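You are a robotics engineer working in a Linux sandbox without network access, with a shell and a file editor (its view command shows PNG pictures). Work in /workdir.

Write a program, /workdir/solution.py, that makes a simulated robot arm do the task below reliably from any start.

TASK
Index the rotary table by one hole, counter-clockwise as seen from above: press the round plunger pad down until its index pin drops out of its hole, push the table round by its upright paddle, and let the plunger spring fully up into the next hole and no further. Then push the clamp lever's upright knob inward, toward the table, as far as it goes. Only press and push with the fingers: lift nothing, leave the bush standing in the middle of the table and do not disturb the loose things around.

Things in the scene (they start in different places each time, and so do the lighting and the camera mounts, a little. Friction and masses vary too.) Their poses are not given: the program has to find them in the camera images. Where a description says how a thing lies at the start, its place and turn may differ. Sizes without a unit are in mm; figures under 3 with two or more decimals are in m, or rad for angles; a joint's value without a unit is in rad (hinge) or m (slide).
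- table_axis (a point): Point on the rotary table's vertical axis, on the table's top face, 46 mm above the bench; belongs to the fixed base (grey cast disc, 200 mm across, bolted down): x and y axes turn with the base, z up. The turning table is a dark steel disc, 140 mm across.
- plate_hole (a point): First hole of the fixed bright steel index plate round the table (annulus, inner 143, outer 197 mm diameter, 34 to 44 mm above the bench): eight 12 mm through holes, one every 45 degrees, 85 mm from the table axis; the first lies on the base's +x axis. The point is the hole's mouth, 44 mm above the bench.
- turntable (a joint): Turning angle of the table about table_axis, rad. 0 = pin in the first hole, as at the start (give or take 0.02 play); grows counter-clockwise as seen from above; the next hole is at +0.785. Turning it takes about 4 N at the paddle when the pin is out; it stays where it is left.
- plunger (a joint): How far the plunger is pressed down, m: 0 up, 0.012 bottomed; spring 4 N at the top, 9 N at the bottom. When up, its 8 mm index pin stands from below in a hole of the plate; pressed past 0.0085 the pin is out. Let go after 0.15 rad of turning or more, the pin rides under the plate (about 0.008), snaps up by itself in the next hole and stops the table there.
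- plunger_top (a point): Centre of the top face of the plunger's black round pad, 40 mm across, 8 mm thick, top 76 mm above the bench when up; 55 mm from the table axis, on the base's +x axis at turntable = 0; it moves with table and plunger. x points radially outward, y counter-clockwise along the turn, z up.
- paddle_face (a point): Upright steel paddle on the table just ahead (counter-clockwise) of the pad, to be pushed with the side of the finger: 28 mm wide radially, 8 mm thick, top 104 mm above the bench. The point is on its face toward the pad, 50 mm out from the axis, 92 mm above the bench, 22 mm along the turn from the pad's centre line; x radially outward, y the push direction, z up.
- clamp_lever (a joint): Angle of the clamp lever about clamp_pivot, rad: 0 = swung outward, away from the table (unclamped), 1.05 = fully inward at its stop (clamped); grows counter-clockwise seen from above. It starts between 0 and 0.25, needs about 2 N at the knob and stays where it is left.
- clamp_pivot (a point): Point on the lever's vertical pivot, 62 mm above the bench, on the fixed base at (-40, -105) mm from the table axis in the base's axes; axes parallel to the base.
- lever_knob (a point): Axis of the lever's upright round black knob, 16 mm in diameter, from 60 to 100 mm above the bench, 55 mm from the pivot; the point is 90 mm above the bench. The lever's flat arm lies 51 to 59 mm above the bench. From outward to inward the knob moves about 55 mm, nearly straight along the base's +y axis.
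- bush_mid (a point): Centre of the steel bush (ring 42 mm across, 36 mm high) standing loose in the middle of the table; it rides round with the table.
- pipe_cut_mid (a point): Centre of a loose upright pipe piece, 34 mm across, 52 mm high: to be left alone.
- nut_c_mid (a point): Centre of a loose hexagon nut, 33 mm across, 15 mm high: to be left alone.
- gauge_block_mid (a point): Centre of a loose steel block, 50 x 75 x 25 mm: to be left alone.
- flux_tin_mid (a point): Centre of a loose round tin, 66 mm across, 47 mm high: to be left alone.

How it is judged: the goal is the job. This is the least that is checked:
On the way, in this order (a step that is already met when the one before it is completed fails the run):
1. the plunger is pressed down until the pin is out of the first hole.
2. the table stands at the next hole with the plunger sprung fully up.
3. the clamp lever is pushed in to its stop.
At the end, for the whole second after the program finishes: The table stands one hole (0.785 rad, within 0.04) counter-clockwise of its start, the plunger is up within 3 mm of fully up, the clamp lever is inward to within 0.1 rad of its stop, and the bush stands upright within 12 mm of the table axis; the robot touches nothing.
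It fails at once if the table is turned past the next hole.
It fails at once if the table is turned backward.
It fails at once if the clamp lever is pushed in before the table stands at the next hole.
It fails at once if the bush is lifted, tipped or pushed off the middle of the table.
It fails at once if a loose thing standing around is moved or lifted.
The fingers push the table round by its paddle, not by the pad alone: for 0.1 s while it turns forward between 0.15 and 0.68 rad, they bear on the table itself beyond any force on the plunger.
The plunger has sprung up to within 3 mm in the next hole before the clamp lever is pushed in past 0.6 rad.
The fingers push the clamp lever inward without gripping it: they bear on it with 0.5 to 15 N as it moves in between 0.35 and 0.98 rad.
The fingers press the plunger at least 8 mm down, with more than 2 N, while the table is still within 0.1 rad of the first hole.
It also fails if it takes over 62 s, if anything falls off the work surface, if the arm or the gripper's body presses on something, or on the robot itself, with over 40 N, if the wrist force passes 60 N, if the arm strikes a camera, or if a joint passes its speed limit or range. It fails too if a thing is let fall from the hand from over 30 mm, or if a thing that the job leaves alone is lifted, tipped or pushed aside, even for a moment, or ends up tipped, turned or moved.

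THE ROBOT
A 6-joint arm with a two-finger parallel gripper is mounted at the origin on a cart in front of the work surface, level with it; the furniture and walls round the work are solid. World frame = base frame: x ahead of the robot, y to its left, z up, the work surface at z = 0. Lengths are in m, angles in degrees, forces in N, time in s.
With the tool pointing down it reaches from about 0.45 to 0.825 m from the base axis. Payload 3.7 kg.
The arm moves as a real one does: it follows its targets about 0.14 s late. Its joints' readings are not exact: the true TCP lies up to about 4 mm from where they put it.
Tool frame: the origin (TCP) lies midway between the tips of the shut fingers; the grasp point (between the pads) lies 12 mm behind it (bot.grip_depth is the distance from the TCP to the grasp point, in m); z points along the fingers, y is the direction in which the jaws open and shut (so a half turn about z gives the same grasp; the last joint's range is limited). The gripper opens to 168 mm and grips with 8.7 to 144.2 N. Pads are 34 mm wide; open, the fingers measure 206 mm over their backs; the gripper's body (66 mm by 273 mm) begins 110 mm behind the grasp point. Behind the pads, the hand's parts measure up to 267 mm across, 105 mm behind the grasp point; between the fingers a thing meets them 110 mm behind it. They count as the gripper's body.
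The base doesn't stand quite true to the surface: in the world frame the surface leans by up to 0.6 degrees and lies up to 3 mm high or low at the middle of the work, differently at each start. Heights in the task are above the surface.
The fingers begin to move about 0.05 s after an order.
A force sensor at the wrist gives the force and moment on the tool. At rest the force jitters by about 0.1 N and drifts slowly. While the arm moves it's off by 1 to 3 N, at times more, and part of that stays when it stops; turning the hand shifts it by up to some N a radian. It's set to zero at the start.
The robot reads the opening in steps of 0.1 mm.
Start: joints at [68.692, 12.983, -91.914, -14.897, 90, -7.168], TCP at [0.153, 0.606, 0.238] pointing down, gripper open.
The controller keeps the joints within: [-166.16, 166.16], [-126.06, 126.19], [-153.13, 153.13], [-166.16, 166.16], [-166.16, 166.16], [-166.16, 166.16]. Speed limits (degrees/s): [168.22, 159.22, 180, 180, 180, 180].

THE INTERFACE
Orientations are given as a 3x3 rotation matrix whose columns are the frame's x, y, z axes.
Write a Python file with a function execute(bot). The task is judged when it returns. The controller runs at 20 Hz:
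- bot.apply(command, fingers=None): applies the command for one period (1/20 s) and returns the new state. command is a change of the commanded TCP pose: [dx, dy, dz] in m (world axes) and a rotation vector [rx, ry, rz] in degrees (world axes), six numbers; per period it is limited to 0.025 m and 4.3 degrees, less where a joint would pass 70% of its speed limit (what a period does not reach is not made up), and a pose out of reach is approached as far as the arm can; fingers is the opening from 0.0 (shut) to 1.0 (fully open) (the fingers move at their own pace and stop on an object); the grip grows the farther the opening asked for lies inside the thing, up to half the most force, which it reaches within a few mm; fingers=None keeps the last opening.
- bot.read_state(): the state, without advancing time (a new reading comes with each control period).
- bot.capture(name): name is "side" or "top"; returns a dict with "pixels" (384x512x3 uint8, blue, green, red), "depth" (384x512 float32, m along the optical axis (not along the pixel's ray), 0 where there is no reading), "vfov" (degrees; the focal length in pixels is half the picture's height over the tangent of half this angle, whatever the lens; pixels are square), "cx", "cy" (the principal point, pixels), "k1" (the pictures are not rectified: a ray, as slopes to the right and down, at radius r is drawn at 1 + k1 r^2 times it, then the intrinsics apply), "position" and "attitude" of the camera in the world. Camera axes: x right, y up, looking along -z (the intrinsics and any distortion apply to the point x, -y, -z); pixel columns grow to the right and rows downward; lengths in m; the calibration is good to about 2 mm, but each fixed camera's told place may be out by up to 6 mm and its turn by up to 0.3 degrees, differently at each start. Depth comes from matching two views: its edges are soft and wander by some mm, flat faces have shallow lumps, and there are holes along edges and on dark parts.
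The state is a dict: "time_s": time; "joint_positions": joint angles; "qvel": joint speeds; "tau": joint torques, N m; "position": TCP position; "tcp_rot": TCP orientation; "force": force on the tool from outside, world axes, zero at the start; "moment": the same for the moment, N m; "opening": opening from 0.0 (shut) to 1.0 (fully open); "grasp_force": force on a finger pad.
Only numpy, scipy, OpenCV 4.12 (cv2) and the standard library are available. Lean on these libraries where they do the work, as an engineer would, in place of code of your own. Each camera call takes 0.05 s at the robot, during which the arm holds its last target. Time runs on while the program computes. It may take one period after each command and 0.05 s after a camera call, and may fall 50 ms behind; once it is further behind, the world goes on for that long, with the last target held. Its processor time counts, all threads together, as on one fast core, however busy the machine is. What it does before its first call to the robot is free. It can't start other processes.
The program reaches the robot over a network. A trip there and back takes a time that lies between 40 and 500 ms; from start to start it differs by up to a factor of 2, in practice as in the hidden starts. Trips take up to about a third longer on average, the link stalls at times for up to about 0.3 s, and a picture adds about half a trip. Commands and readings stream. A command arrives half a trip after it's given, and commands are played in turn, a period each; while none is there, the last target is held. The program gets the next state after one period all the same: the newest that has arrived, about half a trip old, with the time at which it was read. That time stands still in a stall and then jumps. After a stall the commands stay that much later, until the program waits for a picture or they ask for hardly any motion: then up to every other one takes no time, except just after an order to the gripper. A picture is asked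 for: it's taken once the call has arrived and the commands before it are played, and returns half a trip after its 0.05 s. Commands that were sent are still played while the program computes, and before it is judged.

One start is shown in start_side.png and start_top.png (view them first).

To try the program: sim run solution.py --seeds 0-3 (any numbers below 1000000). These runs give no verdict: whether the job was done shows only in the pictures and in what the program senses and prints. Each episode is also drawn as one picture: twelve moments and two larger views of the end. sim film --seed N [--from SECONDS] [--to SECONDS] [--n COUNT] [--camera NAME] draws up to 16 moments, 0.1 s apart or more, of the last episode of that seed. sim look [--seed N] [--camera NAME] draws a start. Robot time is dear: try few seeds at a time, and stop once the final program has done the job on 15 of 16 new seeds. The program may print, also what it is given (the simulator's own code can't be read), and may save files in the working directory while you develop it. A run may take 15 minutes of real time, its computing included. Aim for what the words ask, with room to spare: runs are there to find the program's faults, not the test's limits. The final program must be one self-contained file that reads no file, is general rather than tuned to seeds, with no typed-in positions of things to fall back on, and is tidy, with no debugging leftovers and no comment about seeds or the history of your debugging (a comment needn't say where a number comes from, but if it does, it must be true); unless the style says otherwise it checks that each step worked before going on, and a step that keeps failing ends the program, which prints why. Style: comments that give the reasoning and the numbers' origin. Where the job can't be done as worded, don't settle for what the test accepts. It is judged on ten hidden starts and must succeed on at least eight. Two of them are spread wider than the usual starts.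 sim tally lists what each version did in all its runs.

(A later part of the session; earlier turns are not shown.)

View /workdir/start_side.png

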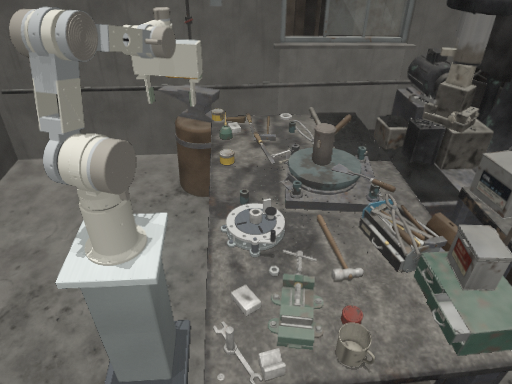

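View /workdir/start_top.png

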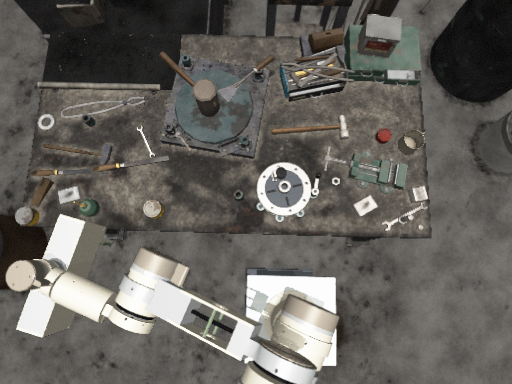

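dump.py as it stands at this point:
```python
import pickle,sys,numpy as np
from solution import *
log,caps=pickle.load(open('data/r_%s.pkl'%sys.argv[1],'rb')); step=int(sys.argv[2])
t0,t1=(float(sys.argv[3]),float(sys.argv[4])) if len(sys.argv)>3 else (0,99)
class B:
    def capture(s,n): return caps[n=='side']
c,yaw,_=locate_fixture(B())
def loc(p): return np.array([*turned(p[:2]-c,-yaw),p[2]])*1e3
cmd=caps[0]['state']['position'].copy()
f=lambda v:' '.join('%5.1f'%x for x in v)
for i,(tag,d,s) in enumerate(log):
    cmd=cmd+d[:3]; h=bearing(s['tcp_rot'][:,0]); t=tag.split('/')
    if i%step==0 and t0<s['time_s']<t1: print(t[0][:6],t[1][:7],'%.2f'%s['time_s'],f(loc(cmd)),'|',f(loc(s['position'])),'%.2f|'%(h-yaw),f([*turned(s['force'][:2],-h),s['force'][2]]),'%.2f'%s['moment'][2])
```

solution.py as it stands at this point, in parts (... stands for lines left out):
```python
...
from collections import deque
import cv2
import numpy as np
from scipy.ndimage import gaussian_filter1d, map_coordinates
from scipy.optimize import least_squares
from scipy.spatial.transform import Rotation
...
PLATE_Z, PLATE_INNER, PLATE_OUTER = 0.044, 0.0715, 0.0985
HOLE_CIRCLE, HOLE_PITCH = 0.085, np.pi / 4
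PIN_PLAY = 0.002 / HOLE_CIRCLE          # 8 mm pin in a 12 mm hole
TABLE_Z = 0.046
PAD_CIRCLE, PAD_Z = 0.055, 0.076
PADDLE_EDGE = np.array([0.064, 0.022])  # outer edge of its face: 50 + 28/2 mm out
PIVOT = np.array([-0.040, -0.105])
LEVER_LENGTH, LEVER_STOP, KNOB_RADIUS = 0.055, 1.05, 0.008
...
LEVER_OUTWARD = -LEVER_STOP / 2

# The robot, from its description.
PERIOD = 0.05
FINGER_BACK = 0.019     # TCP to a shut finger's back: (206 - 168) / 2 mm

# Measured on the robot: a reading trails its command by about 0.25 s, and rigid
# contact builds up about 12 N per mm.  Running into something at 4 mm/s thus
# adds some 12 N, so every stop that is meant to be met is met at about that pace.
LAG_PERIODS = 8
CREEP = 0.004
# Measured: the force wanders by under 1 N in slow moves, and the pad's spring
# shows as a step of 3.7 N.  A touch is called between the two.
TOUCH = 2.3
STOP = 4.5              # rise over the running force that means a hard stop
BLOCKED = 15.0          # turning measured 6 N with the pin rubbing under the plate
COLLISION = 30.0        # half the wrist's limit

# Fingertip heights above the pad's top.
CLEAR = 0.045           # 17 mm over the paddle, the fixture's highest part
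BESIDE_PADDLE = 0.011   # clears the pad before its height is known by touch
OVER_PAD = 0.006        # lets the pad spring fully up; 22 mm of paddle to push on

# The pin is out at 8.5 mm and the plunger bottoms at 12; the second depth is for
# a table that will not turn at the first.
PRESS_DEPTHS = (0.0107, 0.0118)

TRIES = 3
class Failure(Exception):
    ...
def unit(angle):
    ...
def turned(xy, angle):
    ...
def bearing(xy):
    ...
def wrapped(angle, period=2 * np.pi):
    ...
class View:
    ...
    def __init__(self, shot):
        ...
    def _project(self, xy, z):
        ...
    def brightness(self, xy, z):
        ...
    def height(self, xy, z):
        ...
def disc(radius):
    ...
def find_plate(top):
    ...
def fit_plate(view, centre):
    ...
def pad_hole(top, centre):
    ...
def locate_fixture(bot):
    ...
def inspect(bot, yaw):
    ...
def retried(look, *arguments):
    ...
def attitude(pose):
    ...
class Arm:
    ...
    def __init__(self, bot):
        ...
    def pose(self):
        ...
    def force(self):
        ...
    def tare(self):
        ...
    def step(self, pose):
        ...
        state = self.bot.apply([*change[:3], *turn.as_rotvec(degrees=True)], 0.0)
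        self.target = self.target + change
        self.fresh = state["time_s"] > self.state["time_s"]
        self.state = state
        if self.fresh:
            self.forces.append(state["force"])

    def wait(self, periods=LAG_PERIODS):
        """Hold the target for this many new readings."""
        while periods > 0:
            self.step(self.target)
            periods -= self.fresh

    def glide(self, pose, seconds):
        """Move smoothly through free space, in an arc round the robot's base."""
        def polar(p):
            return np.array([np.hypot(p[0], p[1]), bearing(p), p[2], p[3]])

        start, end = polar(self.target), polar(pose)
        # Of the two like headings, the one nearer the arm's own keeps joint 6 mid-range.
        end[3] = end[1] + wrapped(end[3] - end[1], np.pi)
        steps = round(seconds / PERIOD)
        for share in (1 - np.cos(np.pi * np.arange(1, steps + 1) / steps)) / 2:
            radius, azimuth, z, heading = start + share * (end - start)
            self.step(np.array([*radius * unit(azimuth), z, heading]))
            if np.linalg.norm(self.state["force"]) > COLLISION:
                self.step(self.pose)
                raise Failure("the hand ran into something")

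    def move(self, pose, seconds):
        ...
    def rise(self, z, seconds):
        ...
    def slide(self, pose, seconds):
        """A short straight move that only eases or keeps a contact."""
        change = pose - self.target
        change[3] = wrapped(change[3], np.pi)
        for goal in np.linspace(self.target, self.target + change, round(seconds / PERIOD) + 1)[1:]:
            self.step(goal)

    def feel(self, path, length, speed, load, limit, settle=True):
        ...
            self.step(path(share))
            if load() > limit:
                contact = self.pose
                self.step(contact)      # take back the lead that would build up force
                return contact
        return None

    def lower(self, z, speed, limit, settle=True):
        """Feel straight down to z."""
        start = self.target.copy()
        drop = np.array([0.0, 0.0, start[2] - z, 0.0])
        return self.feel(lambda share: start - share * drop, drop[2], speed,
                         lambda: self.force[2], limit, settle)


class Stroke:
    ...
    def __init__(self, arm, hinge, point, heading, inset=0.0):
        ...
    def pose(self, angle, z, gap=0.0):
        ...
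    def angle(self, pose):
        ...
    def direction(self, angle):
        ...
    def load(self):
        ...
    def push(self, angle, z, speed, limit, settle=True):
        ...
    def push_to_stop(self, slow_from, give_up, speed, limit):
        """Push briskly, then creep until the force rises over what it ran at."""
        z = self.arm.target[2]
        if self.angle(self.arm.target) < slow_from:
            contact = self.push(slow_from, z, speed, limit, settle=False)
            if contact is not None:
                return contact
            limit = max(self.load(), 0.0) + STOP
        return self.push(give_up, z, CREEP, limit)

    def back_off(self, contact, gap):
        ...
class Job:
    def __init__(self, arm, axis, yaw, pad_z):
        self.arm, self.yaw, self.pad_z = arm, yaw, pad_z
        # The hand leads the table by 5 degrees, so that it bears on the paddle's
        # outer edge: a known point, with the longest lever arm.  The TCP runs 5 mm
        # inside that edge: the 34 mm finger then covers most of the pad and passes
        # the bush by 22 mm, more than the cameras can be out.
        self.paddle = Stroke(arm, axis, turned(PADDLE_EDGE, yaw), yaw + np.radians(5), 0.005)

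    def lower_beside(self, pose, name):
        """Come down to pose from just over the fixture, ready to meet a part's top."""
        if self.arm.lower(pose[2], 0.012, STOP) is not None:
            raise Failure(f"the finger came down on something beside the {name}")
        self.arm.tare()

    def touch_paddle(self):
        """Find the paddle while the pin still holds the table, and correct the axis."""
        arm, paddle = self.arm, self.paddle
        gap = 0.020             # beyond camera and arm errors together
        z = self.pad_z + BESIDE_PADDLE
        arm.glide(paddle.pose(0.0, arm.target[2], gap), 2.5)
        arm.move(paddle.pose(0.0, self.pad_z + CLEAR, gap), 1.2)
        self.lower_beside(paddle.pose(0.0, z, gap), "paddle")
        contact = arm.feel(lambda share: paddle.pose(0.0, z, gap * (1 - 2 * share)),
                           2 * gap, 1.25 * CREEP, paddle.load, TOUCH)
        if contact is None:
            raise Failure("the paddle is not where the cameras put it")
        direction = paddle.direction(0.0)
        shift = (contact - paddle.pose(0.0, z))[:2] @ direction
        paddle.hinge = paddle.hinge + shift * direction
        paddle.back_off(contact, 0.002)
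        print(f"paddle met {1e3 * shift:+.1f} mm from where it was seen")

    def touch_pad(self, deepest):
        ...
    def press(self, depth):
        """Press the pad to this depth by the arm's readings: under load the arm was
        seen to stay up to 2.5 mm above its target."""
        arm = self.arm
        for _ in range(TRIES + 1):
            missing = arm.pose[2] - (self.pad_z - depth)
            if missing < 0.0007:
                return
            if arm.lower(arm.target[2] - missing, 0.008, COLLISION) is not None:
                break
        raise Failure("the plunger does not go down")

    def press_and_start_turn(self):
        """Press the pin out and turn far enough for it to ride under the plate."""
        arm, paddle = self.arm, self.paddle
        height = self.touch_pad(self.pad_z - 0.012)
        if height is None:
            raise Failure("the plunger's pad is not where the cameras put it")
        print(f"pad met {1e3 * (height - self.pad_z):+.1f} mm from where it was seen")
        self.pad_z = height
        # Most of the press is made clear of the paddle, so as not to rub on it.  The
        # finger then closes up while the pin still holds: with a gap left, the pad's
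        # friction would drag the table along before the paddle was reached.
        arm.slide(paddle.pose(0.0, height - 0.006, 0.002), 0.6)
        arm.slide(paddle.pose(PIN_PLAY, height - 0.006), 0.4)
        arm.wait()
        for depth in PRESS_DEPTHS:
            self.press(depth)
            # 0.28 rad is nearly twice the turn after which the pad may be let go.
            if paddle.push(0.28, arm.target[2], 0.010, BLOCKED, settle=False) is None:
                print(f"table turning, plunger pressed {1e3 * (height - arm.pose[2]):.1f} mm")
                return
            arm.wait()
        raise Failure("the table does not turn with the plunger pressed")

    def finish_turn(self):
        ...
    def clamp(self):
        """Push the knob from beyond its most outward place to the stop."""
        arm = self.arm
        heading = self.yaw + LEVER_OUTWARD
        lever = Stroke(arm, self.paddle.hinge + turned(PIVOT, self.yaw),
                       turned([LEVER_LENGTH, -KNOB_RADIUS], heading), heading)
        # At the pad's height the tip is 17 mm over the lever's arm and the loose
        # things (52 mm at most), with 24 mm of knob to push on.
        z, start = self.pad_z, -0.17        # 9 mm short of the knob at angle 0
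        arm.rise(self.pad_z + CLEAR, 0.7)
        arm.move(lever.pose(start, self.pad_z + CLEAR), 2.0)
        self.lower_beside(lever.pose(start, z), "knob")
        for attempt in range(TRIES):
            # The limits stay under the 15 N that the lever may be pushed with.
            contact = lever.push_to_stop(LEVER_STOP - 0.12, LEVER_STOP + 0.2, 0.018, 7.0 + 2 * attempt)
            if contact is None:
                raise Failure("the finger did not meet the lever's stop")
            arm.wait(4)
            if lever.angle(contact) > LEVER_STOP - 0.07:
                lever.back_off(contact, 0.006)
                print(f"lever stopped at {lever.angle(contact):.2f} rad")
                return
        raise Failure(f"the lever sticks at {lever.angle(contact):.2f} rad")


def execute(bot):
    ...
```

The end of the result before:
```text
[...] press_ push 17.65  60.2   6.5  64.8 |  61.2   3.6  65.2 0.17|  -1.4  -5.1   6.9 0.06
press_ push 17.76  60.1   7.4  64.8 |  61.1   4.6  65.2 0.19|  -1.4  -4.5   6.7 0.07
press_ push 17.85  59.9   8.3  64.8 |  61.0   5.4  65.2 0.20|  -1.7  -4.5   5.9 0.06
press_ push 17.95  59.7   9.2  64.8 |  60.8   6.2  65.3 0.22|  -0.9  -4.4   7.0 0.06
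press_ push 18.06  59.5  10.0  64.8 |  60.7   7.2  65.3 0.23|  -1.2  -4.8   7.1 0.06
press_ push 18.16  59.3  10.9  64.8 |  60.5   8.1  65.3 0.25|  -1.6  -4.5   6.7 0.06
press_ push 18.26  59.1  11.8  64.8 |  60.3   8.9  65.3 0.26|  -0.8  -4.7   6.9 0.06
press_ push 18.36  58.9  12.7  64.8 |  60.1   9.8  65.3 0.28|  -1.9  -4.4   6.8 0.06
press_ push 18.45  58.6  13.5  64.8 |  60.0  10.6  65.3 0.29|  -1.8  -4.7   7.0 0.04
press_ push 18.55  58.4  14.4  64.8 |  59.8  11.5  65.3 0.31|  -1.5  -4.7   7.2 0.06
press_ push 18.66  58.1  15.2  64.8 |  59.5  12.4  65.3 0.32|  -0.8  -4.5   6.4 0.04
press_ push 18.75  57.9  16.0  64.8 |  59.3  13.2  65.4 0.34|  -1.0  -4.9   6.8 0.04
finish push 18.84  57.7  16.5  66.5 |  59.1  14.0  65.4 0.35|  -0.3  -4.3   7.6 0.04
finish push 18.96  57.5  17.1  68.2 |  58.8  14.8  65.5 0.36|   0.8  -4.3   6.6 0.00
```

```bash
cd /workdir; python3 - <<'E'
s=open('solution.py').read()
old=s[s.index("        # Most of the press is made clear"):s.index("        for depth in PRESS_DEPTHS:")]
s=s.replace(old,'''        # Most of the press is made clear of the paddle, so as not to rub on it.  The
        # finger then closes up while the pin still holds: with a gap left, the pad's
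        # friction would drag the table along before the paddle was reached.  Sliding
        # on the pad measured 5 N, so 8 N means that the paddle bears.
        arm.slide(paddle.pose(0.0, height - 0.006, 0.002), 0.6)
        if paddle.push(0.15, height - 0.006, CREEP, 8.0) is None:
            raise Failure("the finger on the pad does not meet the paddle")
''')
s=s.replace('''        """Press the pad to this depth by the arm's readings: under load the arm was
        seen to stay up to 2.5 mm above its target."""
        arm = self.arm
''','''        """Press the pad to this depth."""
        arm = self.arm
        # By the readings: under load the arm was seen up to 2.5 mm above its target.
''')
s=s.replace('''        if self.arm.lower(pose[2], 0.012, STOP) is not None:''','''        if self.arm.lower(z, 0.012, STOP) is not None:''').replace('''    def lower_beside(self, pose, name):
        """Come down to pose from just over the fixture, ready to meet a part's top."""''','''    def lower_beside(self, z, name):
        """Come down from just over the fixture, slowly enough to stop on a part's top."""''').replace('self.lower_beside(paddle.pose(0.0, z, gap), "paddle")','self.lower_beside(z, "paddle")').replace('self.lower_beside(lever.pose(start, z), "knob")','self.lower_beside(z, "knob")')
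s=s.replace('''    def lower(self, z, speed, limit, settle=True):''','''    def lower(self, z, speed, limit):''').replace("lambda: self.force[2], limit, settle)","lambda: self.force[2], limit)")
open('solution.py','w').write(s)
E
cat solution.py harness.txt > dev.py && sim run dev.py --seeds 11,5
```

```text
seed 11: ran (48.98 s, 0.11 s of it while the program computed)
  peaks (forces smoothed over 0.04 s; joint_speed as a share of its limit): {'wrist_N': 16.2, 'joint_speed': 0.31}
  printed:
    table axis at [0.444 0.205], base turned -20.5 degrees
    paddle met +0.7 mm from where it was seen
    pad met -5.6 mm from where it was seen
    table turning, plunger pressed 10.8 mm
    table stopped, pad -0.2 mm from its first height, axis corrected by +2.9 mm
    lever stopped at 1.06 rad
    done: table 0.810 rad, lever 1.07 rad, bush 4 mm off the axis
    log 0.1774
seed 5: ran (48.73 s, 0.07 s of it while the program computed)
  peaks (forces smoothed over 0.04 s; joint_speed as a share of its limit): {'wrist_N': 18.57, 'joint_speed': 0.31}
  printed:
    table axis at [0.426 0.296], base turned 1.5 degrees
    paddle met -1.3 mm from where it was seen
    pad met -3.1 mm from where it was seen
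    table turning, plunger pressed 10.8 mm
    table stopped, pad +0.2 mm from its first height, axis corrected by +0.8 mm
    lever stopped at 1.05 rad
    done: table 0.810 rad, lever 1.08 rad, bush 4 mm off the axis
    log 0.1820
seed 5 drawn, picture: /workdir/pics/film_11_5.png
seed 11 drawn, picture: /workdir/pics/film_11_11.png
2 run
```

```bash
cd /workdir; python3 dump.py 0.1774 3 15 22; echo; python3 dump.py 0.1774 4 36.5 44;  echo; python3 dump.py 0.1820 3 15 21
cat > stats.py <<'E'
import pickle,glob,numpy as np,cv2,view
from solution import *
ims=[]
for fn in sorted(glob.glob('data/r_*.pkl')):
    log,caps=pickle.load(open(fn,'rb'))
    if len(caps)!=3: continue
    F=lambda key:np.array([np.linalg.norm(s['force']) for t,d,s in log if key in t])
    print(fn,'lever max',F('clamp/push_to').max().round(1),F('clamp/').max().round(1),'turn',F('finish_turn').max().round(1),'press',F('press_and').max().round(1),'paddle',F('touch_paddle').max().round(1),'j3',min(s['joint_positions'][2] for t,d,s in log).round(1))
    top=View(caps[2]); c=fit_plate(top,find_plate(top)); u,v=view.proj(caps[2],np.array([*c,.044])).astype(int)
    ims.append([cv2.resize(caps[k]['pixels'][v-45:v+45,u-45:u+45],None,fx=3.4,fy=3.4,interpolation=cv2.INTER_CUBIC) for k in(0,2)])
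cv2.imwrite('v.png',np.hstack([np.vstack(i) for i in ims]))
E
python3 stats.py
```

View /workdir/v.png

```text
press_ touch_p 15.01  60.9   1.4  74.7 |  60.9   1.8  76.7 0.09|  -0.3   0.0   0.6 -0.00
press_ touch_p 15.11  60.9   1.4  73.6 |  60.9   1.8  76.0 0.09|  -0.1   0.1   0.5 0.00
press_ touch_p 15.30  60.9   1.4  73.6 |  60.8   1.8  74.7 0.09|  -0.1   0.0   0.5 -0.00
press_ touch_p 15.45  60.9   1.4  72.6 |  60.9   1.8  74.3 0.09|  -0.2  -0.1   0.5 -0.01
press_ touch_p 15.61  60.9   1.4  71.5 |  61.0   1.9  73.8 0.09|  -0.1   0.4   0.8 0.00
press_ touch_p 15.75  60.9   1.4  70.5 |  60.9   1.8  72.7 0.09|   0.1  -0.3   0.6 0.00
press_ touch_p 15.91  60.9   1.4  69.4 |  60.9   1.8  71.5 0.09|  -0.2  -0.2   0.4 -0.01
press_ touch_p 16.06  60.9   1.4  68.4 |  60.9   1.8  70.6 0.09|  -2.1  -0.7   3.4 -0.02
press_ slide 16.21  60.9   1.7  69.6 |  60.9   1.8  69.6 0.09|  -1.6  -0.8   3.9 -0.04
press_ slide 16.36  60.9   1.6  68.1 |  60.9   1.8  69.7 0.09|   0.8   0.7   3.6 0.00
press_ slide 16.50  60.8   1.5  66.6 |  60.9   1.8  69.6 0.09|  -1.9  -1.1   4.2 -0.04
press_ slide 16.65  60.8   1.4  65.1 |  61.2   2.0  68.3 0.09|  -3.6  -1.9   4.1 -0.03
press_ push 16.80  60.7   1.7  64.6 |  61.1   1.9  66.7 0.09|  -2.3  -1.5   4.7 -0.02
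press_ push 16.96  60.7   2.2  64.6 |  61.3   1.9  65.6 0.07|   0.6  -0.8   5.3 0.04
press_ push 17.10  60.6   2.8  64.6 |  61.4   1.9  65.3 0.07|   2.1  -1.3   5.5 0.09
press_ push 17.25  60.6   3.3  64.6 |  61.3   1.9  65.1 0.07|   2.1  -2.6   5.5 0.01
press_ push 17.40  60.6   3.9  64.6 |  61.2   2.1  64.9 0.08|   0.2  -4.1   5.7 0.01
press_ push 17.55  60.6   4.4  64.6 |  61.2   2.7  64.9 0.09|   0.8  -3.8   5.4 0.02
press_ push 17.71  60.5   4.9  64.6 |  61.1   3.2  64.9 0.10|   0.6  -4.2   5.2 0.03
press_ push 17.85  60.5   5.5  64.6 |  61.1   3.7  64.8 0.11|  -0.4  -4.8   5.6 0.01
press_ push 18.00  60.4   6.0  64.6 |  60.9   4.1  64.7 0.11|  -0.6  -5.0   5.3 0.01
press_ push 18.16  60.4   6.5  64.6 |  60.8   4.7  64.7 0.12|  -1.0  -5.2   5.1 0.00
press_ push 18.31  60.3   7.1  64.6 |  60.9   5.0  64.6 0.13|  -1.0  -6.8   5.3 -0.12
press_ push 18.46  61.0   5.1  64.6 |  61.1   5.1  64.6 0.14|  -2.6  -9.5   7.2 -0.12
press_ press 18.54  61.0   5.1  63.4 |  61.2   5.1  64.6 0.15|  -2.2 -10.8   7.7 -0.08
press_ press 18.76  61.0   5.1  63.0 |  61.3   5.0  64.5 0.14|  -1.0  -3.1   3.9 0.06
press_ press 18.90  61.0   5.1  61.8 |  61.4   5.1  64.2 0.14|  -3.4  -5.2   8.2 0.01
press_ press 19.05  61.0   5.1  60.6 |  61.4   5.4  63.6 0.14|  -2.3  -3.4   7.3 0.01
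press_ press 19.21  61.0   5.1  59.9 |  61.5   5.5  62.3 0.14|  -2.0  -3.0   8.1 0.03
press_ press 19.34  61.0   5.1  59.9 |  61.5   5.5  61.3 0.14|  -2.1  -3.3   8.5 0.00
press_ press 19.51  61.0   5.1  59.9 |  61.5   5.5  60.8 0.14|  -2.7  -3.5   8.7 0.01
press_ press 19.66  61.0   5.1  59.1 |  61.5   5.5  60.8 0.14|  -2.6  -3.3   8.8 0.03
press_ press 19.81  61.0   5.1  58.9 |  61.5   5.6  60.5 0.14|  -2.4  -3.3   8.4 0.01
press_ press 19.95  61.0   5.1  58.9 |  61.5   5.6  59.9 0.14|  -2.0  -3.5   8.9 0.03
press_ press 20.09  61.0   5.1  58.9 |  61.5   5.6  59.9 0.14|  -2.2  -3.7   9.0 0.02
press_ push 20.26  60.4   6.4  58.9 |  61.5   5.6  59.9 0.14|  -1.2  -3.3   8.6 0.06
press_ push 20.41  60.3   7.7  58.9 |  61.5   5.6  59.8 0.13|   2.9  -5.1   8.4 0.05
press_ push 20.55  60.1   9.1  58.9 |  61.4   6.5  59.8 0.15|   1.9  -4.7   8.3 0.05
press_ push 20.70  59.9  10.4  58.9 |  61.3   7.9  59.8 0.17|   0.9  -5.2   7.9 0.09
press_ push 20.86  59.7  11.7  58.9 |  61.1   9.3  59.8 0.19|   1.0  -5.7   8.0 0.08
press_ push 21.00  59.4  13.0  58.9 |  60.9  10.5  59.8 0.22|   0.6  -5.5   8.4 0.10
press_ push 21.16  59.1  14.3  58.9 |  60.7  11.9  59.7 0.24|   1.7  -5.8   8.4 0.11
press_ push 21.31  58.8  15.7  58.9 |  60.4  13.2  59.7 0.26|   1.8  -5.8   7.6 0.10
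press_ push 21.46  58.5  17.0  58.9 |  60.1  14.5  59.7 0.28|   1.3  -5.9   7.7 0.09
press_ push 21.60  58.1  18.2  58.9 |  59.8  15.7  59.7 0.30|   0.9  -5.9   7.0 0.10
press_ push 21.76  57.7  19.5  58.9 |  59.4  17.1  59.7 0.33|   0.8  -5.5   7.5 0.11
finish push 21.91  57.4  20.3  59.8 |  59.0  18.4  59.7 0.35|   0.8  -4.5   7.1 0.08

clamp lower_b 36.51 -12.2 -160.0  70.6 | -12.2 -159.6  73.9 -0.70|  -0.5  -0.2   0.1 0.01
clamp lower_b 36.70 -12.2 -160.0  70.6 | -12.3 -159.6  71.7 -0.70|   0.0  -0.2   0.3 0.00
clamp lower_b 36.91 -12.2 -160.0  70.6 | -12.3 -159.6  71.0 -0.70|   0.1  -0.4   0.3 -0.00
clamp push_to 37.11  -9.5 -158.7  70.6 | -12.0 -159.5  71.2 -0.69|  -0.1  -0.4  -0.2 -0.02
clamp push_to 37.31  -6.1 -156.8  70.6 |  -9.0 -158.1  71.4 -0.64|  -0.8  -0.1   0.8 -0.00
clamp push_to 37.50  -2.7 -154.7  70.6 |  -6.0 -156.5  71.0 -0.58|   0.1  -0.3  -0.3 0.00
clamp push_to 37.70   0.5 -152.4  70.6 |  -2.4 -154.7  71.1 -0.52|  -0.5  -0.2  -1.0 0.01
clamp push_to 37.91   3.6 -149.8  70.6 |   1.0 -152.4  71.1 -0.45|  -0.4  -0.6   0.5 -0.01
clamp push_to 38.11   6.4 -147.1  70.6 |   4.0 -149.9  71.0 -0.39|  -1.7  -1.7   0.2 0.01
clamp push_to 38.31   9.1 -144.2  70.6 |   6.8 -147.5  70.9 -0.32|  -0.6  -1.5  -0.2 0.02
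clamp push_to 38.51  11.6 -141.1  70.6 |   9.5 -144.8  70.8 -0.26|  -0.3  -1.7  -1.0 0.00
clamp push_to 38.71  13.9 -137.9  70.6 |  11.3 -142.1  70.3 -0.19|   2.3  -3.1   0.1 -0.03
clamp push_to 38.91  16.0 -134.5  70.6 |  13.7 -137.8  70.6 -0.13|   1.0  -1.9  -1.9 -0.03
clamp push_to 39.11  17.9 -131.0  70.6 |  15.8 -133.9  70.8 -0.06|   0.7  -2.8  -1.1 -0.01
clamp push_to 39.30  19.5 -127.3  70.6 |  17.6 -130.4  70.9 0.00|  -1.0  -1.5  -0.6 0.00
clamp push_to 39.43  20.9 -123.6  70.6 |  18.8 -128.0  71.0 0.05|  -1.3  -1.3  -1.0 0.02
clamp push_to 39.71  21.8 -120.8  70.6 |  20.6 -123.5  71.1 0.12|  -2.6  -1.6  -0.0 0.03
clamp push_to 39.91  22.7 -116.9  70.6 |  21.8 -120.0  71.1 0.18|  -2.6  -2.5  -0.6 0.02
clamp push_to 40.11  23.4 -113.0  70.6 |  22.8 -116.1  71.1 0.25|  -1.7  -1.1  -0.4 0.03
clamp push_to 40.31  23.9 -109.1  70.6 |  23.4 -112.2  71.1 0.31|  -1.3  -2.1   0.1 0.03
clamp push_to 40.51  24.0 -106.7  70.6 |  23.9 -108.3  71.2 0.38|  -0.9  -1.4  -0.7 0.03
clamp push_to 40.71  24.1 -105.9  70.6 |  24.0 -106.1  71.1 0.41|  -1.7  -1.7  -0.2 0.03
clamp push_to 40.89  24.1 -105.0  70.6 |  24.2 -105.5  71.2 0.43|  -1.6  -2.1  -0.4 0.03
clamp push_to 41.11  24.1 -104.1  70.6 |  24.3 -104.5  71.2 0.44|  -1.6  -1.8  -0.5 0.03
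clamp push_to 41.30  24.1 -103.2  70.6 |  24.2 -103.6  71.2 0.46|  -1.7  -2.1  -0.1 0.02
clamp push_to 41.49  24.1 -102.3  70.6 |  24.2 -102.8  71.2 0.47|  -1.3  -1.8  -0.2 0.01
clamp push_to 41.70  24.0 -101.5  70.6 |  24.2 -101.8  71.2 0.48|  -1.3  -2.0   0.3 0.01
clamp push_to 41.90  24.0 -100.6  70.6 |  24.1 -101.0  71.2 0.50|  -1.0  -1.9   0.5 0.00
clamp push_to 42.11  23.9 -99.7  70.6 |  24.1 -100.0  71.2 0.51|  -0.7  -1.7   0.6 0.01
clamp push_to 42.30  23.9 -98.8  70.6 |  24.1 -99.4  71.2 0.53|  -1.0  -3.3   1.5 -0.01
clamp push_to 42.51  23.8 -97.9  70.6 |  24.3 -99.1  71.2 0.54|  -2.4  -6.8   3.0 0.02
clamp wait 42.70  24.3 -99.1  71.2 |  24.4 -99.1  71.1 0.55|  -2.9  -7.1   4.8 0.03
clamp back_of 42.90  25.9 -101.7  71.2 |  24.3 -99.2  71.2 0.55|  -0.8  -4.6   2.0 0.01
clamp back_of 43.11  27.4 -104.3  71.2 |  25.7 -100.6  71.6 0.54|  -0.4  -0.0  -0.1 0.01
clamp back_of 43.30  27.4 -104.3  71.2 |  27.6 -103.1  72.0 0.54|  -0.4  -0.1   0.4 -0.00
rise slide 43.50  27.4 -104.3  74.9 |  27.4 -103.6  71.7 0.54|  -0.3  -0.5   0.1 0.00
rise slide 43.71  27.4 -104.3  89.7 |  25.1 -104.7  74.3 0.54|  -1.6  -0.5  -1.7 0.00
rise slide 43.90  27.4 -104.3 104.5 |  27.4 -103.8  90.8 0.54|  -1.0   0.1  -0.5 0.00

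press_ touch_p 15.07  61.2  -0.6  72.2 |  61.4  -0.2  74.3 0.09|   0.1  -0.2   0.3 0.00
press_ touch_p 15.22  61.4  -0.2  73.7 |  61.4  -0.2  73.4 0.09|  -2.6  -1.0   3.5 0.06
press_ slide 15.26  61.3  -0.3  72.2 |  61.4  -0.2  73.1 0.09|  -2.5  -0.7   3.5 0.04
press_ slide 15.53  61.2  -0.4  70.7 |  61.4  -0.2  72.9 0.09|   0.2   0.0   3.3 -0.00
press_ slide 15.68  61.1  -0.5  69.2 |  61.5  -0.1  72.8 0.09|  -3.4  -1.8   3.5 0.06
press_ slide 15.82  61.0  -0.6  67.7 |  61.7  -0.0  71.4 0.09|  -1.9  -1.0   4.1 0.04
press_ push 15.97  60.8  -0.1  67.7 |  61.7  -0.0  69.9 0.09|  -1.0  -0.2   4.7 0.02
press_ push 16.12  60.8   0.4  67.7 |  61.5  -0.2  68.6 0.07|   0.1  -1.2   5.3 -0.01
press_ push 16.27  60.8   1.0  67.7 |  61.4  -0.2  68.3 0.07|   1.2  -2.7   5.2 0.02
press_ push 16.43  60.8   1.5  67.7 |  61.4  -0.2  68.2 0.07|   4.7  -2.9   5.2 -0.04
press_ push 16.57  60.8   2.1  67.7 |  61.5   0.0  68.2 0.08|   4.1  -3.6   4.8 -0.05
press_ push 16.73  60.7   2.6  67.7 |  61.5   0.6  68.2 0.09|   3.0  -3.8   5.4 -0.03
press_ push 16.88  60.7   3.1  67.7 |  61.5   0.9  68.1 0.10|   1.6  -5.0   5.5 0.02
press_ push 17.02  60.6   3.7  67.7 |  61.5   1.4  68.1 0.11|   1.7  -4.8   5.8 0.02
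press_ push 17.18  60.6   4.2  67.7 |  61.4   1.9  68.1 0.12|   2.0  -5.3   5.3 0.01
press_ push 17.32  60.5   4.7  67.7 |  61.4   2.4  68.1 0.12|   1.7  -5.5   5.4 -0.01
press_ push 17.48  60.5   5.3  67.7 |  61.5   2.6  68.1 0.13|   2.1  -7.0   4.8 -0.06
press_ push 17.62  60.4   5.8  67.7 |  61.6   2.7  68.1 0.14|   1.9  -8.5   5.0 -0.11
press_ press 17.77  61.7   2.8  67.7 |  61.8   2.9  68.1 0.15|   2.6 -10.1   4.7 -0.14
press_ press 17.92  61.7   2.8  66.5 |  61.9   2.8  68.1 0.15|   1.3  -7.8   5.7 -0.11
press_ press 18.07  61.7   2.8  65.3 |  61.9   2.8  67.8 0.15|  -2.2  -3.4   5.9 0.04
press_ press 18.22  61.7   2.8  64.1 |  61.9   2.8  67.0 0.15|  -6.6  -4.6  10.2 0.08
press_ press 18.37  61.7   2.8  63.0 |  62.0   2.8  65.9 0.15|  -7.1  -4.4  12.1 0.07
press_ press 18.52  61.7   2.8  63.0 |  62.0   2.9  64.7 0.15|  -7.2  -4.9  12.5 0.10
press_ press 18.67  61.7   2.8  63.0 |  62.0   2.9  63.9 0.15|  -7.6  -4.6  13.2 0.09
press_ press 18.82  61.7   2.8  62.6 |  62.0   2.9  63.8 0.15|  -8.0  -4.6  13.4 0.09
press_ press 18.97  61.7   2.8  62.2 |  62.0   2.9  63.8 0.15|  -8.7  -4.6  14.1 0.08
press_ press 19.11  61.7   2.8  62.2 |  62.0   3.0  63.2 0.15|  -7.9  -4.7  13.7 0.10
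press_ press 19.27  61.7   2.8  62.2 |  62.0   3.0  63.0 0.15|  -8.5  -4.6  14.2 0.10
press_ push 19.43  60.7   3.6  62.2 |  62.0   3.0  63.0 0.15|  -8.5  -4.5  14.1 0.08
press_ push 19.56  60.5   4.9  62.2 |  61.7   2.8  62.8 0.13|  -2.4  -3.8   9.3 0.07
press_ push 19.73  60.4   6.3  62.2 |  61.5   3.4  62.9 0.14|   3.5  -3.7   7.8 -0.03
press_ push 19.88  60.2   7.6  62.2 |  61.4   4.6  62.9 0.16|   2.8  -3.8   6.9 0.02
press_ push 20.02  60.0   8.9  62.2 |  61.3   5.9  62.9 0.18|   1.2  -5.3   7.5 0.05
press_ push 20.18  59.7  10.3  62.2 |  61.0   7.3  62.9 0.20|   1.1  -5.1   7.6 0.02
press_ push 20.32  59.5  11.6  62.2 |  60.8   8.7  62.9 0.22|   1.1  -5.0   7.5 0.03
press_ push 20.46  59.2  12.9  62.2 |  60.6   9.8  62.9 0.24|   0.6  -4.9   7.6 0.04
press_ push 20.62  58.8  14.2  62.2 |  60.3  11.2  62.9 0.26|   0.3  -5.0   7.7 0.04
press_ push 20.77  58.5  15.5  62.2 |  60.0  12.5  62.9 0.29|  -0.0  -5.3   7.5 0.05
press_ push 20.92  58.1  16.8  62.2 |  59.6  13.9  62.9 0.31|  -0.3  -5.2   8.6 0.06
data/r_0.1774.pkl lever max 8.9 9.7 turn 16.5 press 13.8 paddle 5.7 j3 -146.9
data/r_0.1820.pkl lever max 8.6 10.5 turn 18.5 press 17.2 paddle 5.9 j3 -142.0
data/r_0.1854.pkl lever max 9.2 15.4 turn 20.0 press 9.4 paddle 4.7 j3 -136.8
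data/r_0.1887.pkl lever max 11.5 16.7 turn 20.7 press 9.5 paddle 4.4 j3 -126.9
data/r_0.2001.pkl lever max 8.6 9.3 turn 16.9 press 10.3 paddle 6.9 j3 -143.3
data/r_0.2056.pkl lever max 8.2 9.2 turn 18.5 press 25.1 paddle 6.0 j3 -148.5
```

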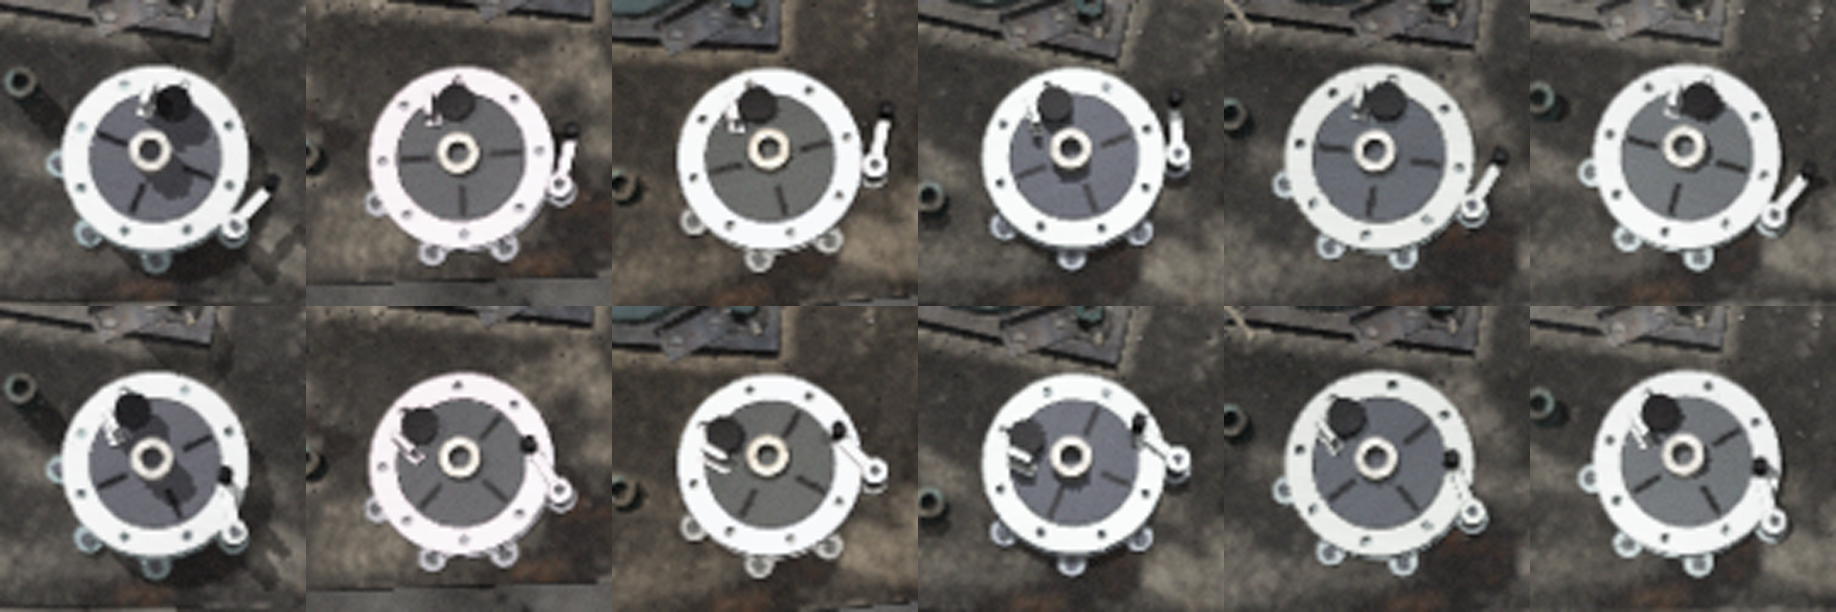

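```bash
cd /workdir; python3 - <<'E'
s=open('solution.py').read()
def rep(a,b):
    global s
    assert s.count(a)==1,a
    s=s.replace(a,b)
rep('''contact builds up about 12 N per mm.  Running into something at 4 mm/s thus
# adds some 12 N, so every stop that is meant to be met is met at about that pace.''','''contact builds up about 12 N per mm.  Running into something at 3 mm/s thus
# adds some 9 N, so hard stops are met at that pace.''')
rep("CREEP = 0.004","CREEP = 0.003")
rep("STOP = 4.5 ","STOP = 4.0 ")
rep('''        contact = arm.feel(lambda share: paddle.pose(0.0, z, gap * (1 - 2 * share)),
                           2 * gap, 1.25 * CREEP, paddle.load, TOUCH)''','''        # The pin's play cushions this touch, so it can be quicker than a hard stop.
        contact = arm.feel(lambda share: paddle.pose(0.0, z, gap * (1 - 2 * share)),
                           2 * gap, 0.006, paddle.load, TOUCH)''')
rep("paddle.push(0.15, height - 0.006, CREEP, 8.0)","paddle.push(0.15, height - 0.006, 0.004, 8.0)")
rep("BESIDE_PADDLE = 0.011 ","BESIDE_PADDLE = 0.010 ")
rep("self.touch_pad(self.pad_z - 0.012)","self.touch_pad(self.pad_z - 0.015)")
rep('''        # At the pad's height the tip is 17 mm over the lever's arm and the loose
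        # things (52 mm at most), with 24 mm of knob to push on.''','''        # At the pad's height the tip is 17 mm over the lever's arm and 24 mm over the
        # tallest loose thing, with 24 mm of knob to push on.''')
rep('''            # The limits stay under the 15 N that the lever may be pushed with.
            contact = lever.push_to_stop(LEVER_STOP - 0.12, LEVER_STOP + 0.2, 0.018, 7.0 + 2 * attempt)
''','''            limit = 7.0 + 2 * attempt       # always under the 15 N allowed on the lever
            contact = lever.push_to_stop(LEVER_STOP - 0.1, LEVER_STOP + 0.2, 0.018, limit)
''')
rep('''            arm.wait(4)
            if lever.angle(contact) > LEVER_STOP - 0.07:
                lever.back_off(contact, 0.006)
                print(f"lever stopped at {lever.angle(contact):.2f} rad")
                return
''','''            lever.back_off(contact, 0.006)
            if lever.angle(contact) > LEVER_STOP - 0.07:
                print(f"lever stopped at {lever.angle(contact):.2f} rad")
                return
''')
rep('''    def wait(self, periods=LAG_PERIODS):
        """Hold the target for this many new readings."""
        while periods > 0:
            self.step(self.target)
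            periods -= self.fresh
''','''    def wait(self):
        """Hold the target until the readings have caught up with it."""
        readings = 0
        while readings < LAG_PERIODS:
            self.step(self.target)
            readings += self.fresh
''')
rep('''            limit = max(self.load(), 0.0) + STOP
        return self.push(give_up, z, CREEP, limit)''','''            limit = min(limit, max(self.load(), 0.0) + STOP)
        return self.push(give_up, z, CREEP, limit)''')
rep('''        for goal in np.linspace(self.target, self.target + change, round(seconds / PERIOD) + 1)[1:]:''','''        steps = round(seconds / PERIOD)
        for goal in np.linspace(self.target, self.target + change, steps + 1)[1:]:''')
rep('"""A short straight move that only eases or keeps a contact."""','"""A short straight move along a way known to be free or yielding."""')
open('solution.py','w').write(s)
E
sim run solution.py --seeds 100-103
```

```text
seed 100: ran (49.4 s)
  peaks (forces smoothed over 0.04 s; joint_speed as a share of its limit): {'wrist_N': 15.69, 'joint_speed': 0.3}
  printed:
    table axis at [0.423 0.265], base turned -2.7 degrees
    paddle met +8.6 mm from where it was seen
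    pad met -3.1 mm from where it was seen
    table turning, plunger pressed 11.1 mm
    table stopped, pad -0.1 mm from its first height, axis corrected by +3.7 mm
    lever stopped at 1.06 rad
    done: table 0.805 rad, lever 1.06 rad, bush 4 mm off the axis
seed 101: ran (49.52 s)
  peaks (forces smoothed over 0.04 s; joint_speed as a share of its limit): {'wrist_N': 17.56, 'joint_speed': 0.29}
  printed:
    table axis at [0.463 0.134], base turned 19.7 degrees
    paddle met +3.1 mm from where it was seen
    pad met -3.0 mm from where it was seen
    table turning, plunger pressed 11.1 mm
    table stopped, pad -0.2 mm from its first height, axis corrected by -0.6 mm
    lever stopped at 1.05 rad
    done: table 0.808 rad, lever 1.08 rad, bush 4 mm off the axis
seed 102: ran (50.11 s)
  peaks (forces smoothed over 0.04 s; joint_speed as a share of its limit): {'wrist_N': 15.78, 'joint_speed': 0.3}
  printed:
    table axis at [0.457 0.186], base turned 5.3 degrees
    paddle met +1.9 mm from where it was seen
    pad met -1.6 mm from where it was seen
    table turning, plunger pressed 10.7 mm
    table stopped, pad +0.2 mm from its first height, axis corrected by -3.2 mm
    lever stopped at 1.04 rad
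    done: table 0.811 rad, lever 1.04 rad, bush 1 mm off the axis
seed 103: ran (47.51 s)
  peaks (forces smoothed over 0.04 s; joint_speed as a share of its limit): {'wrist_N': 19.59, 'joint_speed': 0.32}
  printed:
    table axis at [0.444 0.003], base turned 6.0 degrees
    paddle met -12.1 mm from where it was seen
    pad met -5.2 mm from where it was seen
    table turning, plunger pressed 10.8 mm
    table stopped, pad +0.2 mm from its first height, axis corrected by -0.7 mm
    lever stopped at 1.05 rad
    done: table 0.812 rad, lever 1.07 rad, bush 2 mm off the axis
seed 100 drawn, picture: /workdir/pics/film_15_100.png
seed 101 drawn, picture: /workdir/pics/film_15_101.png
seed 102 drawn, picture: /workdir/pics/film_15_102.png
seed 103 drawn, picture: /workdir/pics/film_15_103.png
4 run
```

```bash
cd /workdir; sim run solution.py --seeds 104-109 | grep -v drawn
```

```text
seed 104: ran (47.03 s)
  peaks (forces smoothed over 0.04 s; joint_speed as a share of its limit): {'wrist_N': 16.84, 'joint_speed': 0.29}
  printed:
    table axis at [0.455 0.208], base turned -5.5 degrees
    paddle met -0.8 mm from where it was seen
    pad met -2.8 mm from where it was seen
    table turning, plunger pressed 11.1 mm
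    table stopped, pad +0.1 mm from its first height, axis corrected by +4.9 mm
    lever stopped at 1.05 rad
    done: table 0.809 rad, lever 1.07 rad, bush 2 mm off the axis
seed 105: ran (49.44 s)
  peaks (forces smoothed over 0.04 s; joint_speed as a share of its limit): {'wrist_N': 13.57, 'joint_speed': 0.32}
  printed:
    table axis at [0.438 0.276], base turned 2.5 degrees
    paddle met -6.3 mm from where it was seen
    pad met +1.6 mm from where it was seen
    table turning, plunger pressed 10.6 mm
    table stopped, pad -0.5 mm from its first height, axis corrected by -6.3 mm
    lever stopped at 1.06 rad
    done: table 0.808 rad, lever 1.06 rad, bush 2 mm off the axis
seed 106: ran (49.68 s)
  peaks (forces smoothed over 0.04 s; joint_speed as a share of its limit): {'wrist_N': 16.75, 'joint_speed': 0.29}
  printed:
    table axis at [0.443 0.178], base turned 14.3 degrees
    paddle met +3.5 mm from where it was seen
    pad met -1.8 mm from where it was seen
    table turning, plunger pressed 11.1 mm
    table stopped, pad +0.3 mm from its first height, axis corrected by +0.6 mm
    lever stopped at 1.06 rad
    done: table 0.814 rad, lever 1.05 rad, bush 2 mm off the axis
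seed 107: ran (49.05 s)
  peaks (forces smoothed over 0.04 s; joint_speed as a share of its limit): {'wrist_N': 16.74, 'joint_speed': 0.3}
  printed:
    table axis at [0.488 0.061], base turned 8.5 degrees
    paddle met +4.4 mm from where it was seen
    pad met -2.9 mm from where it was seen
    table turning, plunger pressed 10.9 mm
    table stopped, pad +0.0 mm from its first height, axis corrected by +1.8 mm
    lever stopped at 1.06 rad
    done: table 0.805 rad, lever 1.05 rad, bush 3 mm off the axis
seed 108: ran (50.98 s)
  peaks (forces smoothed over 0.04 s; joint_speed as a share of its limit): {'wrist_N': 17.47, 'joint_speed': 0.31}
  printed:
    table axis at [0.468 0.156], base turned 1.7 degrees
    paddle met +1.0 mm from where it was seen
    pad met -1.3 mm from where it was seen
    table turning, plunger pressed 10.6 mm
    table stopped, pad -0.1 mm from its first height, axis corrected by -5.4 mm
    lever stopped at 1.07 rad
    done: table 0.809 rad, lever 1.04 rad, bush 3 mm off the axis
seed 109: ran (50.41 s)
  peaks (forces smoothed over 0.04 s; joint_speed as a share of its limit): {'wrist_N': 16.95, 'joint_speed': 0.31}
  printed:
    table axis at [0.467 0.198], base turned -8.5 degrees
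    paddle met +6.0 mm from where it was seen
    pad met -1.9 mm from where it was seen
    table turning, plunger pressed 11.0 mm
    table stopped, pad -1.2 mm from its first height, axis corrected by -0.4 mm
    lever stopped at 1.05 rad
    done: table 0.809 rad, lever 1.06 rad, bush 1 mm off the axis
6 run
```

```bash
cd /workdir; sim run solution.py --seeds 110-115; sim tally
```

```text
seed 110: ran (48.22 s)
  peaks (forces smoothed over 0.04 s; joint_speed as a share of its limit): {'wrist_N': 19.57, 'joint_speed': 0.28}
  printed:
    table axis at [0.451 0.122], base turned 4.5 degrees
    paddle met +1.5 mm from where it was seen
    pad met -1.1 mm from where it was seen
    table turning, plunger pressed 10.8 mm
    table stopped, pad -0.1 mm from its first height, axis corrected by +2.1 mm
    lever stopped at 1.06 rad
    done: table 0.814 rad, lever 1.06 rad, bush 3 mm off the axis
seed 111: ran (49.79 s)
  peaks (forces smoothed over 0.04 s; joint_speed as a share of its limit): {'wrist_N': 16.17, 'joint_speed': 0.29}
  printed:
    table axis at [0.447 0.183], base turned 21.5 degrees
    paddle met +5.2 mm from where it was seen
    pad met -1.9 mm from where it was seen
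    table turning, plunger pressed 10.9 mm
    table stopped, pad +0.2 mm from its first height, axis corrected by -1.5 mm
    lever stopped at 1.05 rad
    done: table 0.811 rad, lever 1.05 rad, bush 2 mm off the axis
seed 112: ran (49.62 s)
  peaks (forces smoothed over 0.04 s; joint_speed as a share of its limit): {'wrist_N': 13.05, 'joint_speed': 0.33}
  printed:
    table axis at [0.439 0.295], base turned -8.0 degrees
    paddle met -3.9 mm from where it was seen
    pad met -3.7 mm from where it was seen
    table turning, plunger pressed 10.8 mm
    table stopped, pad -0.4 mm from its first height, axis corrected by -3.5 mm
    lever stopped at 1.06 rad
    done: table 0.810 rad, lever 1.05 rad, bush 3 mm off the axis
seed 113: ran (50.37 s)
  peaks (forces smoothed over 0.04 s; joint_speed as a share of its limit): {'wrist_N': 19.33, 'joint_speed': 0.3}
  printed:
    table axis at [0.438 0.115], base turned 17.2 degrees
    paddle met -1.8 mm from where it was seen
    pad met -0.2 mm from where it was seen
    table turning, plunger pressed 10.8 mm
    table stopped, pad +0.3 mm from its first height, axis corrected by -4.3 mm
    lever stopped at 1.05 rad
    done: table 0.819 rad, lever 1.06 rad, bush 3 mm off the axis
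seed 114: ran (48.37 s)
  peaks (forces smoothed over 0.04 s; joint_speed as a share of its limit): {'wrist_N': 16.58, 'joint_speed': 0.32}
  printed:
    table axis at [ 0.446 -0.008], base turned 6.7 degrees
    paddle met +2.0 mm from where it was seen
    pad met -4.1 mm from where it was seen
    table turning, plunger pressed 11.0 mm
    table stopped, pad -0.1 mm from its first height, axis corrected by +2.1 mm
    lever stopped at 1.05 rad
    done: table 0.812 rad, lever 1.10 rad, bush 2 mm off the axis
seed 115: ran (49.98 s)
  peaks (forces smoothed over 0.04 s; joint_speed as a share of its limit): {'wrist_N': 18.6, 'joint_speed': 0.29}
  printed:
    table axis at [0.447 0.157], base turned 23.0 degrees
    paddle met +3.8 mm from where it was seen
    pad met -3.3 mm from where it was seen
    table turning, plunger pressed 10.9 mm
    table stopped, pad -0.1 mm from its first height, axis corrected by -1.0 mm
    lever stopped at 1.04 rad
    done: table 0.814 rad, lever 1.07 rad, bush 3 mm off the axis
seed 110 drawn, picture: /workdir/pics/film_27_110.png
seed 111 drawn, picture: /workdir/pics/film_27_111.png
seed 112 drawn, picture: /workdir/pics/film_27_112.png
seed 113 drawn, picture: /workdir/pics/film_27_113.png
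seed 114 drawn, picture: /workdir/pics/film_27_114.png
seed 115 drawn, picture: /workdir/pics/film_27_115.png
6 run
version 1, grab.py: 2 runs, on seeds 0-1; peak wrist force 0 N, highest fall 0 mm, largest shift of a thing to be left alone 0 mm
version 2, exp1.py: 1 runs, on seeds 1; peak wrist force 62 N, highest fall 0 mm, largest shift of a thing to be left alone 0 mm
version 3, dev.py: 1 runs, on seeds 1; peak wrist force 24 N, highest fall 0 mm, largest shift of a thing to be left alone 0 mm
version 4, dev.py: 1 runs, on seeds 0; peak wrist force 25 N, highest fall 0 mm, largest shift of a thing to be left alone 0 mm
version 5, dev.py: 3 runs, on seeds 7-9; peak wrist force 20 N, highest fall 0 mm, largest shift of a thing to be left alone 0 mm
version 6, exp3.py: 1 runs, on seeds 1; peak wrist force 1 N, highest fall 0 mm, largest shift of a thing to be left alone 0 mm
version 7, dev.py: 2 runs, on seeds 5,11; peak wrist force 19 N, highest fall 0 mm, largest shift of a thing to be left alone 0 mm
version 8, solution.py as it stands: 16 runs, on seeds 100-115; peak wrist force 20 N, highest fall 0 mm, largest shift of a thing to be left alone 0 mm
```

```bash
cd /workdir; cp pics/film_15_103.png v.png; rm -f dev.py exp*.py grab.py t.py t1.py; awk 'length>100' solution.py; grep -n "open(\|pickle\|seed" solution.py; wc -l solution.py
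```

View /workdir/pics/film_15_103.png

```text
576 solution.py
```

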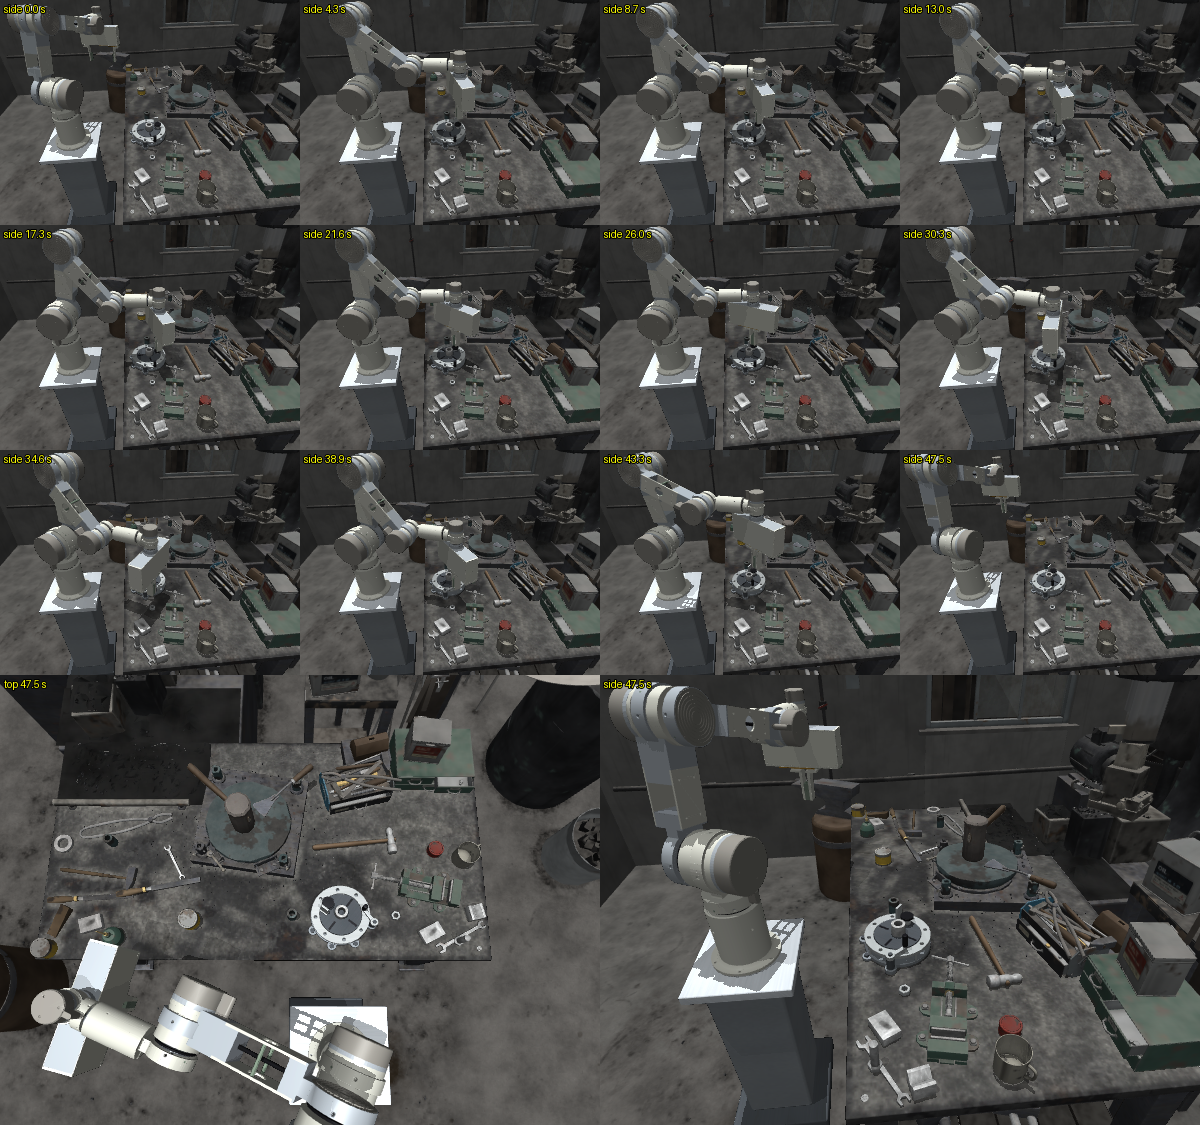

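```bash
cd /workdir; python3 -c "
import pickle,view,numpy as np,glob
for fn in glob.glob('data/g_*'):
  for c in pickle.load(open(fn,'rb'))['caps'][:2]:
    P=view.cloud(c); m=(c['depth']>0)&(P[...,0]>.38)&(P[...,0]<.62)&(P[...,1]<-.05)&(P[...,1]>-.3)
    Q=P[m]; print(c['name'],np.percentile(Q[:,2],[50,99,100]).round(3),Q[Q[:,2].argmax()].round(3))
"
```

```text
top [0.005 0.049 0.055] [ 0.529 -0.224  0.055]
side [0.    0.043 0.049] [ 0.589 -0.243  0.049]
top [-0.006  0.036  0.044] [ 0.541 -0.219  0.044]
side [-0.006  0.038  0.042] [ 0.589 -0.241  0.042]
```

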